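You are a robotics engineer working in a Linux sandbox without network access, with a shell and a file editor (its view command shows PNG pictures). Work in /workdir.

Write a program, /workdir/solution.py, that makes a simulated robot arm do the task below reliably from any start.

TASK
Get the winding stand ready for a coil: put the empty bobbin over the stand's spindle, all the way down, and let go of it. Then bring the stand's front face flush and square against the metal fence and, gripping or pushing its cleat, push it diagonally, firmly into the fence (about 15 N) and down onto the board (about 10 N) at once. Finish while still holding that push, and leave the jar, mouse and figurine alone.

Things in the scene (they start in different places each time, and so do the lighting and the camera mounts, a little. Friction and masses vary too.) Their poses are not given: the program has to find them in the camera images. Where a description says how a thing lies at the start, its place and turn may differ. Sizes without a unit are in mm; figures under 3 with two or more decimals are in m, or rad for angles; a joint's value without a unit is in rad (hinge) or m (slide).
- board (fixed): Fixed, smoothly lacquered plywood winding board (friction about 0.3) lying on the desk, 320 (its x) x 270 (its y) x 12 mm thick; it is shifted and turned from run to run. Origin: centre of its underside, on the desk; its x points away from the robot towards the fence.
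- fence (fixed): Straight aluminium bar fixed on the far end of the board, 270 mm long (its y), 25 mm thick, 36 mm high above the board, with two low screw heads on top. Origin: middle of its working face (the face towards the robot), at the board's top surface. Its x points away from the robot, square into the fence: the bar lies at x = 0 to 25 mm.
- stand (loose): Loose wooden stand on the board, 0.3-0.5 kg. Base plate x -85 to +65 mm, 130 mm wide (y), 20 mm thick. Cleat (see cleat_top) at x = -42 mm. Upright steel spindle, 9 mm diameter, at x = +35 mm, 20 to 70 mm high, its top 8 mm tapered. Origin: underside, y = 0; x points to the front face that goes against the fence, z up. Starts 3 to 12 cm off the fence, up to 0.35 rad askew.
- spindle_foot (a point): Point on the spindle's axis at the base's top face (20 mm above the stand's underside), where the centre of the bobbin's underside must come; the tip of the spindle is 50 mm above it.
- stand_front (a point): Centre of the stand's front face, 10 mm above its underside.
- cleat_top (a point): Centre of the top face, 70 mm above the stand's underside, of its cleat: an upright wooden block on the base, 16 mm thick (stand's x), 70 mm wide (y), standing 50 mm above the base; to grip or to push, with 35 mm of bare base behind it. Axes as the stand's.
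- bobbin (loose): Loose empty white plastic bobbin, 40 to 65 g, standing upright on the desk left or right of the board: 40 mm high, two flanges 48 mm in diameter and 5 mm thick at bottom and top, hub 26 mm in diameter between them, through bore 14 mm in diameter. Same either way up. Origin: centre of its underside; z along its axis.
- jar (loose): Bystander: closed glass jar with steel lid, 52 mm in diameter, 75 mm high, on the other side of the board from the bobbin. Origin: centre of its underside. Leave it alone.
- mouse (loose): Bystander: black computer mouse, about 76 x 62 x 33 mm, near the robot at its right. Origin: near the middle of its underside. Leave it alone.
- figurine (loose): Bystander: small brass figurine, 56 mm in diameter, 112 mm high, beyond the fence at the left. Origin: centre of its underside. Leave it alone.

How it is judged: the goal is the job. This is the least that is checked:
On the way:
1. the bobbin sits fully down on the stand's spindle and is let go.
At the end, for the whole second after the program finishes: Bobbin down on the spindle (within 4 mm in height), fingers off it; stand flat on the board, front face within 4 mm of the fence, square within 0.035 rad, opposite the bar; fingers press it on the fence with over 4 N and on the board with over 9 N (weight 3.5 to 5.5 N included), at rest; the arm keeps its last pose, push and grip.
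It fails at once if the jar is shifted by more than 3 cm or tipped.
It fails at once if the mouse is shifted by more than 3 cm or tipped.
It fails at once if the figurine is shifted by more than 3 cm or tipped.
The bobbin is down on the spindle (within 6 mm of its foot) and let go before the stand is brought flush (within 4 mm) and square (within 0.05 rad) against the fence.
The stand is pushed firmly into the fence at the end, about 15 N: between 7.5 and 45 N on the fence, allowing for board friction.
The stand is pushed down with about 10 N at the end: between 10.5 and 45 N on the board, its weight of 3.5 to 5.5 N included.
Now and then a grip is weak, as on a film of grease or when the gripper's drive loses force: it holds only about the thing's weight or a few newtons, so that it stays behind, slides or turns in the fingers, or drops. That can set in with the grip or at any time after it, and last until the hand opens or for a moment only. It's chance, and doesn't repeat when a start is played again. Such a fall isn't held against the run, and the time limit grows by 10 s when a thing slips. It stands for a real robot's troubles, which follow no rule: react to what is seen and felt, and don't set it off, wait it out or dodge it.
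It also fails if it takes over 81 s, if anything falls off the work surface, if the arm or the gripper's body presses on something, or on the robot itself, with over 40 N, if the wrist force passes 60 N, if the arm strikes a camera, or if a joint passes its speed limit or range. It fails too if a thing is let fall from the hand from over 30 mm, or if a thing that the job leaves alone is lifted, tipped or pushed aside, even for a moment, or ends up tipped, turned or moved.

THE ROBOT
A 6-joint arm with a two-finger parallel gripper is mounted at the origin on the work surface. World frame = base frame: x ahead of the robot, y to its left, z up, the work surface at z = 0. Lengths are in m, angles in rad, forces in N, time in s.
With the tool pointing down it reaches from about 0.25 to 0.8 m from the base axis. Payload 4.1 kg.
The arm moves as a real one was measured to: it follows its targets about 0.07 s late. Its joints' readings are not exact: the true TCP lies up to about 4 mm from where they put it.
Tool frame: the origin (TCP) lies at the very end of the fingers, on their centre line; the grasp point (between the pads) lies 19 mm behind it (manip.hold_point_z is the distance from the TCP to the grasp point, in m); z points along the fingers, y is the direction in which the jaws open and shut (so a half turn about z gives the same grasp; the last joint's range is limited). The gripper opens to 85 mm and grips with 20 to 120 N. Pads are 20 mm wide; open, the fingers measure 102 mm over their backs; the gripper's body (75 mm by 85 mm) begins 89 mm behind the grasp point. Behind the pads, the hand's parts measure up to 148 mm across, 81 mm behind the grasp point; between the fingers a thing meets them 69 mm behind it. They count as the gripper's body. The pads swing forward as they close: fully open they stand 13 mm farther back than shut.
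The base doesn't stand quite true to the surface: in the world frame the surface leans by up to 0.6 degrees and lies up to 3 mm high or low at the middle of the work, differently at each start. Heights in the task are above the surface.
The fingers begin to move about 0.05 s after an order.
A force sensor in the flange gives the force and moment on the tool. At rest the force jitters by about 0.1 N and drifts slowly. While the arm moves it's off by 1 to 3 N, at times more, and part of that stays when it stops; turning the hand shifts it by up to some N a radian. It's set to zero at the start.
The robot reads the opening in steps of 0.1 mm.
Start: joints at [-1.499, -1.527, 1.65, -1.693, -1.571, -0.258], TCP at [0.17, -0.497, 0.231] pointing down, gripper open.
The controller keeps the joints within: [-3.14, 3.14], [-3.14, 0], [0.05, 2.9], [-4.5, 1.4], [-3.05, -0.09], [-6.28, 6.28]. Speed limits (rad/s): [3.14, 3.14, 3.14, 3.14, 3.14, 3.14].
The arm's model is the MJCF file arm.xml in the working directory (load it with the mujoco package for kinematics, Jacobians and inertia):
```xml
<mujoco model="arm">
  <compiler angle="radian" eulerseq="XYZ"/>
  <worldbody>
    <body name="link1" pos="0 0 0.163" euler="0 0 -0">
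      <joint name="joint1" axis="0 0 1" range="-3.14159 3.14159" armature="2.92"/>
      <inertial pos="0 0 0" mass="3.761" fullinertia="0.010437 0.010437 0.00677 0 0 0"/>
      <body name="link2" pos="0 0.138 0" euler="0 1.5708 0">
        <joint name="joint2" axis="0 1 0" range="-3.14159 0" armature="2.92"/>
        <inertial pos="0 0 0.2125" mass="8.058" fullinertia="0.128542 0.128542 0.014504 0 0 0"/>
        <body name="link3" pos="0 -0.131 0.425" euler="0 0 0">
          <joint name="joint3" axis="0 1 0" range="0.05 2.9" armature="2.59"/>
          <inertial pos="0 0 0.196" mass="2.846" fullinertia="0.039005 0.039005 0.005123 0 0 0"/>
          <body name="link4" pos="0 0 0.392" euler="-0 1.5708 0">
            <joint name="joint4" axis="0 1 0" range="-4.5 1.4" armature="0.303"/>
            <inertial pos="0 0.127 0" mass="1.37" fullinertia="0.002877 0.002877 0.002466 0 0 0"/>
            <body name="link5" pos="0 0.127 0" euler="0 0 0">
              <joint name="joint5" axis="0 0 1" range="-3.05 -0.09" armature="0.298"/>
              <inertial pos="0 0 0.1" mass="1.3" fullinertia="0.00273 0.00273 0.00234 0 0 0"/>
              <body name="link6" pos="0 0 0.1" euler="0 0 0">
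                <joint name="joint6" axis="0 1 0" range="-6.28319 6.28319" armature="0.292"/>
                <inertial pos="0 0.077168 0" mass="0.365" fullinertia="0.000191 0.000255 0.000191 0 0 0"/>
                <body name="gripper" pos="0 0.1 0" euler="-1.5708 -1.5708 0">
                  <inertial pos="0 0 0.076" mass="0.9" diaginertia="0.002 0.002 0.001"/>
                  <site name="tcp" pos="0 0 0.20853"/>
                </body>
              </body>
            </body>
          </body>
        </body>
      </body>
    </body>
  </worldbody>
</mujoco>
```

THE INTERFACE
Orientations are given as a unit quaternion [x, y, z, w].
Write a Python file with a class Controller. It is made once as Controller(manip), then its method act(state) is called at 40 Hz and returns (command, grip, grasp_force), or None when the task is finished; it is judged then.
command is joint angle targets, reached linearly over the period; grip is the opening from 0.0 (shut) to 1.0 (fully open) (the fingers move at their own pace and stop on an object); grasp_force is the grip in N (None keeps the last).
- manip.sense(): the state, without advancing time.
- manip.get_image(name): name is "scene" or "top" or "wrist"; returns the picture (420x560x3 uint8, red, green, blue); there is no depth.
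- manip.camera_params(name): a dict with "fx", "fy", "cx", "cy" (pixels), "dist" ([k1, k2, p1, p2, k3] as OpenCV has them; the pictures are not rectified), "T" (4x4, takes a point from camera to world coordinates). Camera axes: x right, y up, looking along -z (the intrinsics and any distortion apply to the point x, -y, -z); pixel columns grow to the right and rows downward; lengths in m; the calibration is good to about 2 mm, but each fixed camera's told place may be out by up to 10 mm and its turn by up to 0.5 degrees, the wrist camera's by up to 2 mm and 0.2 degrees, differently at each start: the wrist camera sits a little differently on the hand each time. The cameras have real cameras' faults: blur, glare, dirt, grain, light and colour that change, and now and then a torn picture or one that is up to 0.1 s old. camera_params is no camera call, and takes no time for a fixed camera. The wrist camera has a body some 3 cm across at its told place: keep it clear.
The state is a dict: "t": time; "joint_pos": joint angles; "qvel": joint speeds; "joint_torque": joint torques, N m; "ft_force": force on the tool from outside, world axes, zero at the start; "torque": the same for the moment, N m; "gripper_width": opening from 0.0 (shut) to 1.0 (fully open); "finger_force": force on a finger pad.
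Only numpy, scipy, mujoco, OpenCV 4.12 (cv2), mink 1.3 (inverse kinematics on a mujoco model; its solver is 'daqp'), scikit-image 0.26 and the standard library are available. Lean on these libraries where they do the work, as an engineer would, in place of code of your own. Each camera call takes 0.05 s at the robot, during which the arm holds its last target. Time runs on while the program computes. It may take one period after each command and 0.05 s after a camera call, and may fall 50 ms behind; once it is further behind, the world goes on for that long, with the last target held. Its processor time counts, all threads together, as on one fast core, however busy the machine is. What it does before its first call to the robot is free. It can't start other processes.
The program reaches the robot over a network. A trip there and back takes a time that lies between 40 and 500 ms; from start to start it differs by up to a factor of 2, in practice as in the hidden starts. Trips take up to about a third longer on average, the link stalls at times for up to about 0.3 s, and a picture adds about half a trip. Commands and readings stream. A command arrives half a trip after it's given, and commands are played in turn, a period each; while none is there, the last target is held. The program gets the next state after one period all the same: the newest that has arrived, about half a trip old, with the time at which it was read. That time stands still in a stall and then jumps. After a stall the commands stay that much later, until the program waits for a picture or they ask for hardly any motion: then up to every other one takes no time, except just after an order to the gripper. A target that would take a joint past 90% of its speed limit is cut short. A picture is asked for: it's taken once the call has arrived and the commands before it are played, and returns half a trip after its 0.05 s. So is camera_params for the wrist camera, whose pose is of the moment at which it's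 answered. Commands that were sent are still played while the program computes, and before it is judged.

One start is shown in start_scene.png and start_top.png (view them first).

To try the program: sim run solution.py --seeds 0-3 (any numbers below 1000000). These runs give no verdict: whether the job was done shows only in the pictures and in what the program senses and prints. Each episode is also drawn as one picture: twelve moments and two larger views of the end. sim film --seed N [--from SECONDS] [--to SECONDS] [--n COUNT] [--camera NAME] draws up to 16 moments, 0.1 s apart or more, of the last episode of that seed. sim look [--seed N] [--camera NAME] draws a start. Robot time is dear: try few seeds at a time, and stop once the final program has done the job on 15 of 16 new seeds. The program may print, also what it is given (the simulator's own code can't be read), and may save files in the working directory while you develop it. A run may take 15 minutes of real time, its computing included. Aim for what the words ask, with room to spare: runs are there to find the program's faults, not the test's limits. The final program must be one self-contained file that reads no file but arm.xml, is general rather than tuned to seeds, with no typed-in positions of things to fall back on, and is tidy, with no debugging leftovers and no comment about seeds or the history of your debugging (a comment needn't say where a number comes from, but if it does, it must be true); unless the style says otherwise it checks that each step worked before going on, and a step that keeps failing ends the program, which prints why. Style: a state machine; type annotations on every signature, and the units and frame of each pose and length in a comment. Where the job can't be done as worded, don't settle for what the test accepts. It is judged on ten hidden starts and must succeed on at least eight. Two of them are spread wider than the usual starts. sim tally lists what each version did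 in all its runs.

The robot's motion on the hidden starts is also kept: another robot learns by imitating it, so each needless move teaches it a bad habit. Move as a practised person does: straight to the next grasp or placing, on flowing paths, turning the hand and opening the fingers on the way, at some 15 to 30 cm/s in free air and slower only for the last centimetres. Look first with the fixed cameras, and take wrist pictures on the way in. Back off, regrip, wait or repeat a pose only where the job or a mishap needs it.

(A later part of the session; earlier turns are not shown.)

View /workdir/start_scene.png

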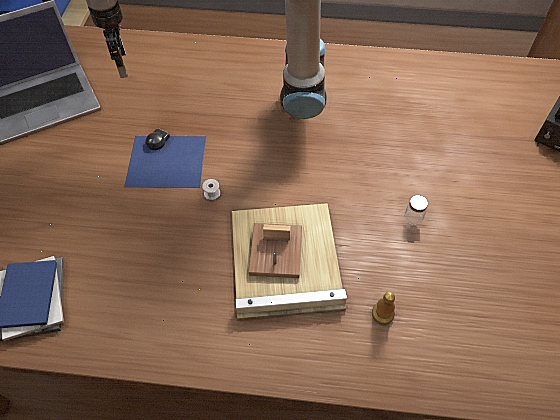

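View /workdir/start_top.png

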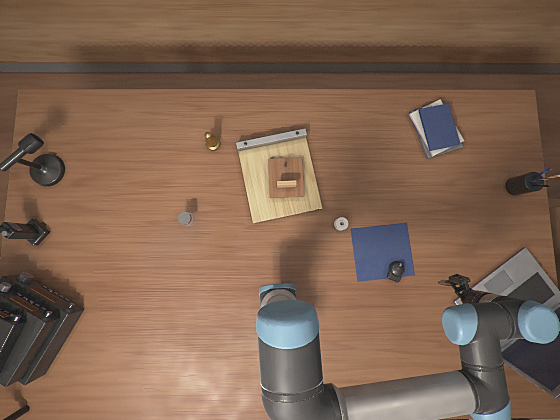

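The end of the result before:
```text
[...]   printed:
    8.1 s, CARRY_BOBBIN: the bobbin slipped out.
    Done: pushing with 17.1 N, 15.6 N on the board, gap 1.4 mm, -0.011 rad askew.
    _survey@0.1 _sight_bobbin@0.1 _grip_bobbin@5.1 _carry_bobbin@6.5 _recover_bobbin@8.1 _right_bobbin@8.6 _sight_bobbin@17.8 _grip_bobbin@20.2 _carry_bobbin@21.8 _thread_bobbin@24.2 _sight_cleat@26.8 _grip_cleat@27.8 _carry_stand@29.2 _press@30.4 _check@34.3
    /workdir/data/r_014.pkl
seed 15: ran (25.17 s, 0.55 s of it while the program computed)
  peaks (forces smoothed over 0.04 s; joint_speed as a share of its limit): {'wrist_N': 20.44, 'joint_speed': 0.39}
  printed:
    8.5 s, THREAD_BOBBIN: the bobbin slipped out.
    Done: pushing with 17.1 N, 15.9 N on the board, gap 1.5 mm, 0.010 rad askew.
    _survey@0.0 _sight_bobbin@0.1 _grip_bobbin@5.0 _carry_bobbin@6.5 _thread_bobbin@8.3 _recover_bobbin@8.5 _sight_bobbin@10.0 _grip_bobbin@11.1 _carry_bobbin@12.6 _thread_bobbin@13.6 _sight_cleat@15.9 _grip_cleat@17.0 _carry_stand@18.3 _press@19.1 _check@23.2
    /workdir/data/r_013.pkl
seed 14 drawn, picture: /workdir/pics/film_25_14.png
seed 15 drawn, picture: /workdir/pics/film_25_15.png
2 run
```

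```bash
cd /workdir; python dev/view.py 12 press,check,release,grip_cl,carry_st 5 | grep ^_ | tail -n +12; python dev/view.py 13 press,check 6 | grep ^_;  python dev/view.py 13,14 >/dev/null
```

View /workdir/pics/w.png

```text
_carry_stand 12.53 [435.37 161.46  48.12] 1.458 [-26.07   2.33  -0.02] [ 4.15 -1.84 -2.56] [-3.64 -2.75  0.24] 15.0 26.0
_carry_stand 12.65 [447.5  160.41  47.96] 1.440 [-17.01   1.47   0.11] [ 6.37 -1.82 -3.28] [-5.52 -3.6   0.24] 15.0 26.0
_carry_stand 12.78 [449.55 160.23  47.93] 1.437 [-4.29  0.29 -0.25] [ 6.28 -1.32 -3.9 ] [-6.04 -3.96  0.19] 15.0 26.0
_press 12.90 [449.55 160.23  47.93] 1.437 [-0.37 -0.07 -0.35] [ 5.24 -1.87 -3.55] [-5.81 -3.47  0.27] 15.0 26.0
_press 13.16 [449.55 160.23  47.93] 1.437 [-0.32 -0.01 -0.31] [ 4.61 -1.55 -3.15] [-4.85 -3.27  0.26] 15.0 26.0
_press 13.29 [450.36 160.07  47.27] 1.438 [-1.14  0.15  0.34] [ 4.45 -1.95 -3.38] [-0.12 -0.17  0.02] 15.0 26.0
_press 13.42 [453.13 159.53  45.01] 1.439 [-3.35  0.6   2.22] [ 4.11 -2.08 -3.8 ] [ 0.27  0.17 -0.  ] 15.0 26.0
_press 13.51 [455.27 159.12  43.26] 1.440 [-3.82  0.69  2.62] [ 4.49 -2.35 -3.3 ] [ 0.14 -0.11  0.01] 15.0 26.0
_press 13.51 [455.41 159.09  43.16] 1.441 [-3.95  0.72  2.73] [ 4.49 -2.35 -3.3 ] [-0.03 -0.06  0.05] 15.0 26.0
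_press 13.79 [455.41 159.09  42.93] 1.441 [-1.45  0.19  0.8 ] [ 4.19 -1.79 -3.17] [-0.12  0.02 -0.  ] 15.0 26.0
_press 13.92 [455.41 159.09  42.56] 1.441 [-0.43  0.01  0.38] [ 4.77 -1.73 -3.61] [-0.4  -0.24 -0.02] 15.0 26.0
_press 14.04 [455.41 159.09  42.18] 1.441 [-0.32 -0.01  0.51] [ 4.82 -2.   -3.63] [-0.29 -0.3  -0.02] 15.0 26.0
_press 14.16 [455.41 159.09  41.81] 1.441 [-0.32 -0.01  0.55] [ 4.91 -1.77 -3.82] [-0.12 -0.43 -0.02] 15.0 26.0
_press 14.29 [455.41 159.09  41.43] 1.441 [-0.32 -0.02  0.53] [ 5.17 -2.32 -3.83] [-0.5  -0.56  0.01] 15.0 26.0
_press 14.41 [455.41 159.09  41.06] 1.441 [-0.25 -0.    0.61] [ 4.45 -1.62 -2.42] [-0.05  0.56 -0.02] 15.0 26.1
_press 14.54 [455.41 159.09  40.68] 1.441 [-0.14  0.01  0.72] [ 3.77 -1.78  1.02] [ 0.28  2.35 -0.02] 15.0 26.6
_press 14.67 [455.63 159.06  40.49] 1.441 [-0.14  0.05  0.86] [ 1.76 -2.05  7.21] [1.99 8.62 0.05] 15.0 27.3
_press 14.79 [456.   159.01  40.46] 1.441 [-0.28  0.11  0.83] [ 0.09 -2.71 13.84] [ 3.75 15.09  0.11] 15.0 28.1
_press 14.92 [456.37 158.96  40.48] 1.441 [-0.38  0.18  0.78] [-0.71 -2.08 16.2 ] [ 5.17 19.25  0.1 ] 15.0 28.4
_press 15.03 [456.74 158.91  40.52] 1.441 [-0.51  0.22  0.72] [-4.27 -2.25 19.64] [ 6.92 21.22  0.1 ] 15.0 28.8
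_press 15.17 [457.12 158.86  40.59] 1.441 [-0.73  0.32  0.65] [-7.75 -1.45 22.34] [11.07 24.77  0.06] 15.0 29.0
_press 15.29 [457.29 158.84  40.82] 1.441 [-0.78  0.38  0.43] [-11.27  -0.64  24.95] [14.66 27.32 -0.03] 15.0 29.3
_press 15.42 [457.42 158.82  41.06] 1.441 [-0.85  0.41  0.19] [-15.82  -0.49  26.88] [19.08 29.79  0.01] 15.0 29.3
_press 15.54 [457.49 158.81  41.26] 1.441 [-0.94  0.4   0.08] [-14.63   0.    19.22] [19.65 24.88 -0.06] 15.0 28.1
_press 15.67 [457.53 158.8   41.36] 1.441 [-0.99  0.4   0.  ] [-12.86   0.24  15.94] [18.12 20.12 -0.14] 15.0 27.5
_press 15.79 [457.57 158.8   41.42] 1.441 [-1.02  0.41 -0.03] [-12.33   0.46  14.15] [17.24 17.78 -0.17] 15.0 27.3
_press 15.92 [457.6  158.8   41.45] 1.441 [-1.03  0.42 -0.05] [-12.41   0.55  13.58] [17.12 16.95 -0.19] 15.0 27.1
_press 16.04 [457.62 158.79  41.48] 1.441 [-1.07  0.43 -0.08] [-12.38   0.58  13.28] [17.01 16.49 -0.21] 15.0 27.0
_check 16.16 [457.64 158.79  41.5 ] 1.441 [-1.09  0.42 -0.1 ] [-12.35   0.21  12.83] [17.13 16.1  -0.19] 15.0 27.0
_check 16.29 [457.64 158.79  41.5 ] 1.441 [-0.74  0.33 -0.09] [ 4.95 -2.56 -0.19] [11.71 11.09 -0.14] 18.6 0.0
_release_stand 16.56 [457.59 158.8   41.5 ] 1.441 [ 0.02 -0.01 -0.02] [ 4.93 -1.69 -0.02] [-0.26  3.26 -0.03] 25.5 0.0
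_release_stand 16.68 [456.28 158.97  41.5 ] 1.441 [ 1.33 -0.17  0.02] [ 5.39 -2.04  0.15] [-0.45  3.18 -0.  ] 25.5 0.0
_release_stand 16.81 [456.15 158.99  41.5 ] 1.441 [0.06 0.05 0.1 ] [ 3.57 -1.76  0.2 ] [2.86 6.51 0.04] 15.1 24.7
_release_stand 16.93 [456.15 158.99  41.5 ] 1.441 [0.06 0.04 0.1 ] [ 4.85 -1.56  1.93] [-0.45  4.58 -0.07] 15.1 24.9
_release_stand 17.06 [456.15 158.99  41.5 ] 1.441 [-0.01  0.02  0.01] [ 5.11 -1.59  0.15] [-0.37  4.06 -0.05] 19.7 0.0
_release_stand 17.18 [456.15 158.99  41.5 ] 1.441 [-0.01  0.    0.  ] [ 5.01 -1.58 -0.03] [-0.35  3.07 -0.04] 37.2 0.0
_grip_cleat 17.30 [456.18 159.    41.5 ] 1.440 [-0.04 -0.01 -0.01] [ 4.74 -1.45 -0.47] [-0.35  3.17 -0.04] 42.0 0.0
_grip_cleat 17.57 [456.82 159.15  41.17] 1.435 [-0.66 -0.16  0.32] [ 5.13 -1.53 -0.08] [-0.54  3.06 -0.05] 42.0 0.0
_grip_cleat 17.65 [456.85 159.16  41.09] 1.435 [-0.42 -0.1   0.33] [ 4.87 -1.58  0.29] [-0.36  3.43 -0.03] 42.0 0.0
_grip_cleat 17.82 [456.85 159.16  41.09] 1.435 [-0.01  0.   -0.01] [ 4.87 -2.29  0.07] [-0.58  3.17  0.02] 41.4 0.0
_grip_cleat 17.95 [456.85 159.16  41.09] 1.435 [-0.   -0.01  0.  ] [ 5.06 -1.76 -0.36] [-0.42  3.   -0.01] 23.7 0.0
_release_stand 18.06 [456.85 159.16  41.16] 1.435 [-0.49  0.1  -0.02] [-4.41 -2.12  9.86] [11.76 14.44  0.26] 15.1 25.0
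_release_stand 18.20 [456.61 159.19  41.16] 1.435 [-0.25  0.08  0.  ] [-4.93 -2.07  9.47] [ 8.95 13.01  0.28] 15.1 25.0
_release_stand 18.32 [455.38 159.36  41.16] 1.435 [ 0.98 -0.08  0.01] [-3.88 -1.94  7.82] [ 8.67 11.93  0.28] 15.1 24.8
_release_stand 18.45 [455.36 159.36  41.16] 1.435 [ 0.9  -0.08  0.03] [ 1.83 -1.83  2.72] [6.27 9.31 0.21] 15.1 24.4
_release_stand 18.57 [455.36 159.36  41.16] 1.435 [ 0.19 -0.01  0.03] [ 5.38 -2.09 -0.34] [-1.34  2.66 -0.01] 15.1 24.4
_release_stand 18.70 [455.36 159.36  41.16] 1.435 [-0.    0.01 -0.01] [ 5.34 -1.9  -0.24] [-1.14  3.   -0.01] 21.0 0.0
_release_stand 18.82 [455.36 159.36  41.16] 1.435 [ 0.   -0.01  0.01] [ 4.87 -1.81 -0.13] [-0.38  3.08  0.01] 38.4 0.0
_grip_cleat 18.95 [455.41 159.35  41.16] 1.435 [-0.04  0.02  0.01] [ 5.11 -2.09  0.05] [-0.58  3.12 -0.  ] 42.0 0.0
_grip_cleat 19.23 [455.99 159.21  40.83] 1.434 [-0.58  0.12  0.32] [ 5.09 -1.93  0.02] [-0.54  2.97 -0.01] 42.0 0.0
_grip_cleat 19.35 [455.99 159.21  40.8 ] 1.434 [-0.07  0.    0.11] [ 5.55 -1.54  0.27] [-0.49  3.47 -0.01] 42.0 0.0
_grip_cleat 19.48 [455.99 159.21  40.8 ] 1.434 [ 0.   -0.01 -0.  ] [ 4.7  -1.72  0.15] [-0.39  3.15 -0.01] 29.9 0.0
_grip_cleat 19.59 [455.99 159.21  40.8 ] 1.434 [0.07 0.02 0.1 ] [ 3.38 -2.07  2.15] [-0.16  7.45  0.05] 15.0 27.5
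_carry_stand 19.73 [455.96 159.21  43.57] 1.434 [ 0.08  0.01 -2.68] [ 4.72 -1.74  0.91] [0.13 4.82 0.01] 15.0 27.2
_carry_stand 19.85 [450.78 159.85  47.89] 1.436 [ 4.68 -0.64 -5.41] [ 5.05 -1.85 -4.2 ] [-0.34 -0.49 -0.02] 15.0 26.5
_carry_stand 19.98 [448.45 160.14  47.94] 1.436 [ 3.24 -0.45 -0.73] [ 5.69 -1.37 -2.87] [-1.15 -0.09 -0.03] 15.0 26.6
_press 20.09 [448.45 160.14  47.94] 1.436 [-0.13  0.01 -0.23] [ 4.63 -1.93 -3.67] [ 0.39 -0.63 -0.05] 15.0 26.6
_press 20.37 [448.45 160.14  47.94] 1.436 [-0.31 -0.02 -0.28] [ 5.34 -1.91 -3.72] [-0.82 -0.63  0.  ] 15.0 26.6
_press 20.49 [449.3  160.01  47.31] 1.437 [-1.17  0.12  0.31] [ 5.6  -1.87 -3.52] [-0.12  0.21  0.02] 15.0 26.6
_press 20.62 [452.18 159.57  45.16] 1.437 [-3.4   0.45  2.03] [ 4.91 -1.64 -3.81] [ 0.19 -0.08 -0.01] 15.0 26.6
_press 20.74 [454.79 159.18  43.23] 1.437 [-3.39  0.46  1.96] [ 5.25 -2.51 -3.63] [0.14 0.14 0.06] 15.0 26.6
_press 20.87 [455.17 159.12  42.87] 1.437 [-1.04  0.09  0.36] [ 5.38 -1.51 -3.95] [ 0.43 -0.13 -0.01] 15.0 26.6
_press 20.99 [455.17 159.12  42.49] 1.437 [-0.34 -0.03  0.06] [ 4.86 -1.66 -3.52] [ 0.12  0.07 -0.01] 15.0 26.6
_press 21.12 [455.17 159.12  42.12] 1.437 [-0.32 -0.02  0.12] [ 4.89 -2.08 -3.66] [0.39 0.31 0.02] 15.0 26.6
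_press 21.24 [455.17 159.12  41.74] 1.437 [-0.31 -0.02  0.13] [ 4.79 -1.52 -3.66] [ 0.59  0.38 -0.01] 15.0 26.6
_press 21.37 [455.17 159.12  41.37] 1.437 [-0.32 -0.    0.14] [ 4.7  -1.98 -3.56] [ 0.34  0.4  -0.02] 15.0 26.6
_press 21.49 [455.17 159.12  40.99] 1.437 [-0.28  0.    0.17] [ 4.8  -2.03 -2.71] [0.41 0.87 0.  ] 15.0 26.7
_press 21.51 [455.17 159.12  40.92] 1.437 [-0.26  0.01  0.22] [ 4.84 -1.76 -2.46] [ 0.47  1.43 -0.01] 15.0 26.7
_press 21.51 [455.17 159.12  40.92] 1.437 [-0.26  0.01  0.22] [ 4.84 -1.76 -2.46] [ 0.47  1.43 -0.01] 15.0 26.7
_press 21.86 [455.17 159.12  40.62] 1.437 [-0.16 -0.01  0.3 ] [ 3.88 -1.64 -0.23] [ 1.11  3.1  -0.  ] 15.0 27.0
_press 21.99 [455.32 159.1   40.36] 1.437 [-0.25  0.03  0.54] [ 3.55 -1.77  1.43] [1.66 5.42 0.02] 15.0 27.2
_press 22.12 [455.69 159.05  40.28] 1.437 [-0.49  0.08  0.57] [ 2.13 -2.26  6.84] [2.46 8.72 0.04] 15.0 27.8
_press 22.23 [456.06 159.    40.26] 1.437 [-0.63  0.14  0.55] [ 1.2  -2.14 10.77] [ 3.78 14.41  0.08] 15.0 28.3
_press 22.36 [456.43 158.95  40.25] 1.437 [-0.59  0.19  0.56] [ 1.33 -1.55 11.72] [ 4.19 15.47  0.04] 15.0 28.4
_press 22.49 [456.8  158.89  40.26] 1.437 [-0.55  0.21  0.55] [ 0.47 -1.55 12.23] [ 4.56 16.14  0.02] 15.0 28.4
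_press 22.62 [457.18 158.84  40.28] 1.437 [-0.8   0.25  0.52] [-5.73 -1.71 17.44] [ 9.15 20.12  0.11] 15.0 29.1
_press 22.74 [457.38 158.82  40.44] 1.437 [-0.92  0.25  0.36] [-10.1   -1.56  21.65] [13.83 24.35  0.21] 15.0 29.5
_press 22.86 [457.5  158.79  40.65] 1.437 [-0.97  0.28  0.14] [-14.51  -2.1   25.27] [18.49 28.33  0.31] 15.0 29.7
_press 22.99 [457.56 158.75  40.85] 1.438 [-1.04  0.31 -0.01] [-14.94  -1.6   19.7 ] [20.57 26.34  0.31] 15.0 28.7
_press 23.07 [457.59 158.74  40.94] 1.438 [-1.08  0.32 -0.09] [-13.82  -1.09  17.21] [19.29 21.39  0.21] 15.0 28.2
_press 23.24 [457.6  158.74  40.96] 1.438 [-1.08  0.3  -0.09] [-13.24  -0.74  15.17] [18.92 20.59  0.17] 15.0 27.9
_press 23.37 [457.62 158.74  41.02] 1.438 [-1.1   0.31 -0.13] [-12.92  -0.55  14.98] [18.23 18.75  0.15] 15.0 27.7
_press 23.49 [457.64 158.73  41.06] 1.438 [-1.11  0.31 -0.16] [-12.23  -0.64  13.07] [17.82 17.12  0.12] 15.0 27.6
_press 23.62 [457.66 158.73  41.09] 1.438 [-1.15  0.32 -0.18] [-11.79  -0.9   12.3 ] [17.36 16.33  0.1 ] 15.0 27.4
_press 23.71 [457.67 158.73  41.1 ] 1.438 [-1.16  0.31 -0.2 ] [-11.96  -0.89  12.3 ] [17.45 16.21  0.12] 15.0 27.4
_press 23.71 [457.67 158.73  41.1 ] 1.438 [-1.16  0.31 -0.2 ] [-11.96  -0.89  12.3 ] [17.23 16.19  0.12] 15.0 27.4
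_check 23.99 [457.68 158.73  41.11] 1.438 [-1.17  0.31 -0.19] [-12.38  -0.46  11.86] [17.66 15.85  0.09] 15.0 27.3
_check 24.11 [457.68 158.73  41.11] 1.438 [-1.16  0.31 -0.19] [-12.3   -0.77  11.88] [17.6 15.8  0.1] 15.0 27.3
_check 24.43 [457.68 158.73  41.11] 1.438 [-1.17  0.32 -0.19] [-12.27  -0.99  11.69] [17.69 15.76  0.1 ] 15.0 27.3
_press 19.25 [594.09  38.97  45.92] 1.319 [-0.67  0.07 -0.56] [-2.56 -3.33 -4.6 ] [ 1.18 -4.26  0.52] 15.0 26.7
_press 19.65 [594.13  38.97  45.9 ] 1.319 [-0.45  0.09 -0.48] [-3.01 -3.05 -4.46] [-0.  0.  0.] 15.0 26.7
_press 19.80 [596.9   38.58  44.57] 1.316 [-3.19  0.47  0.83] [-3.43 -2.45 -4.26] [ 0.16  0.11 -0.02] 15.0 26.7
_press 19.96 [600.84  38.03  42.67] 1.311 [-4.84  0.73  1.69] [-3.32 -2.35 -4.32] [ 0.37  0.09 -0.03] 15.0 26.7
_press 20.10 [602.28  37.83  41.98] 1.309 [-2.57  0.38  0.55] [-2.7  -2.11 -4.63] [-0.27  0.03 -0.03] 15.0 26.7
_press 20.25 [602.28  37.83  41.53] 1.309 [-0.49  0.06 -0.11] [-2.59 -2.52 -4.56] [-0.51 -0.07 -0.03] 15.0 26.7
_press 20.40 [602.28  37.83  41.08] 1.309 [-0.41  0.08  0.01] [-2.45 -2.5  -4.53] [-0.44  0.06 -0.05] 15.0 26.7
_press 20.55 [602.28  37.83  40.63] 1.309 [-0.34  0.06  0.14] [-2.95 -2.73 -3.28] [-0.26  0.97 -0.01] 15.0 26.8
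_press 20.71 [602.28  37.83  40.18] 1.309 [-0.22  0.05  0.26] [-3.9  -3.18 -1.27] [0.27 2.71 0.02] 15.0 26.8
_press 20.85 [602.28  37.83  39.73] 1.309 [-0.07  0.06  0.5 ] [-4.25 -2.6   0.76] [0.68 4.79 0.03] 15.0 26.5
_press 21.00 [602.71  37.71  39.64] 1.309 [-0.33  0.13  0.39] [-5.37 -2.87  4.48] [1.72 7.71 0.06] 15.0 26.7
_press 21.15 [603.15  37.6   39.57] 1.309 [-0.37  0.18  0.45] [-5.81 -2.96  5.24] [2.52 9.48 0.08] 15.0 26.9
_press 21.29 [603.58  37.48  39.51] 1.309 [-0.42  0.16  0.49] [-7.69 -2.57  7.71] [ 3.44 11.09  0.09] 15.0 27.0
_press 21.46 [603.98  37.37  39.51] 1.310 [-0.6   0.13  0.48] [-13.17  -3.35  11.48] [ 8.57 15.09  0.37] 15.0 27.1
_press 21.60 [604.11  37.21  39.61] 1.311 [-0.59  0.2   0.35] [-16.5   -3.22  13.15] [12.17 17.92  0.59] 15.0 27.6
_press 21.74 [604.19  37.    39.71] 1.312 [-0.58  0.31  0.29] [-16.61  -3.1   12.33] [12.92 17.22  0.66] 15.0 27.6
_press 21.88 [604.25  36.84  39.78] 1.314 [-0.61  0.33  0.23] [-15.93  -2.25  11.31] [12.41 16.07  0.54] 15.0 27.5
_press 22.05 [604.33  36.71  39.84] 1.315 [-0.63  0.37  0.21] [-16.55  -1.51  10.73] [12.95 15.48  0.4 ] 15.0 27.3
_press 22.20 [604.42  36.65  39.88] 1.315 [-0.72  0.42  0.16] [-16.63  -0.19  10.8 ] [13.54 15.21  0.27] 15.0 27.4
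_press 22.35 [604.5   36.62  39.92] 1.315 [-0.78  0.43  0.13] [-17.64   0.12  11.07] [14.23 15.35  0.22] 15.0 27.5
_press 22.50 [604.57  36.61  39.95] 1.315 [-0.84  0.44  0.1 ] [-17.94  -0.04  10.85] [14.77 15.41  0.23] 15.0 27.6
_press 22.65 [604.62  36.59  39.98] 1.315 [-0.88  0.46  0.08] [-18.61  -0.1   10.88] [15.51 15.51  0.23] 15.0 27.8
_press 22.80 [604.67  36.58  40.01] 1.315 [-0.91  0.48  0.06] [-19.06   0.36  11.01] [16.09 15.66  0.21] 15.0 27.9
_press 22.96 [604.7   36.57  40.03] 1.315 [-0.95  0.49  0.04] [-19.44   0.09  11.36] [16.56 15.76  0.24] 15.0 28.0
_press 23.10 [604.73  36.56  40.05] 1.315 [-0.98  0.49  0.02] [-20.04   0.41  11.09] [16.86 15.62  0.23] 15.0 28.0
_check 23.25 [604.75  36.56  40.06] 1.315 [-0.99  0.48  0.01] [-19.83   0.26  11.19] [16.83 15.81  0.25] 15.0 28.1
_check 23.40 [604.75  36.56  40.06] 1.315 [-0.98  0.49  0.02] [-19.98   0.17  11.08] [17.15 15.73  0.23] 15.0 28.1
_check 23.74 [604.75  36.56  40.06] 1.315 [-0.98  0.47  0.03] [-19.97   0.14  11.37] [17.07 15.81  0.25] 15.0 28.1
```

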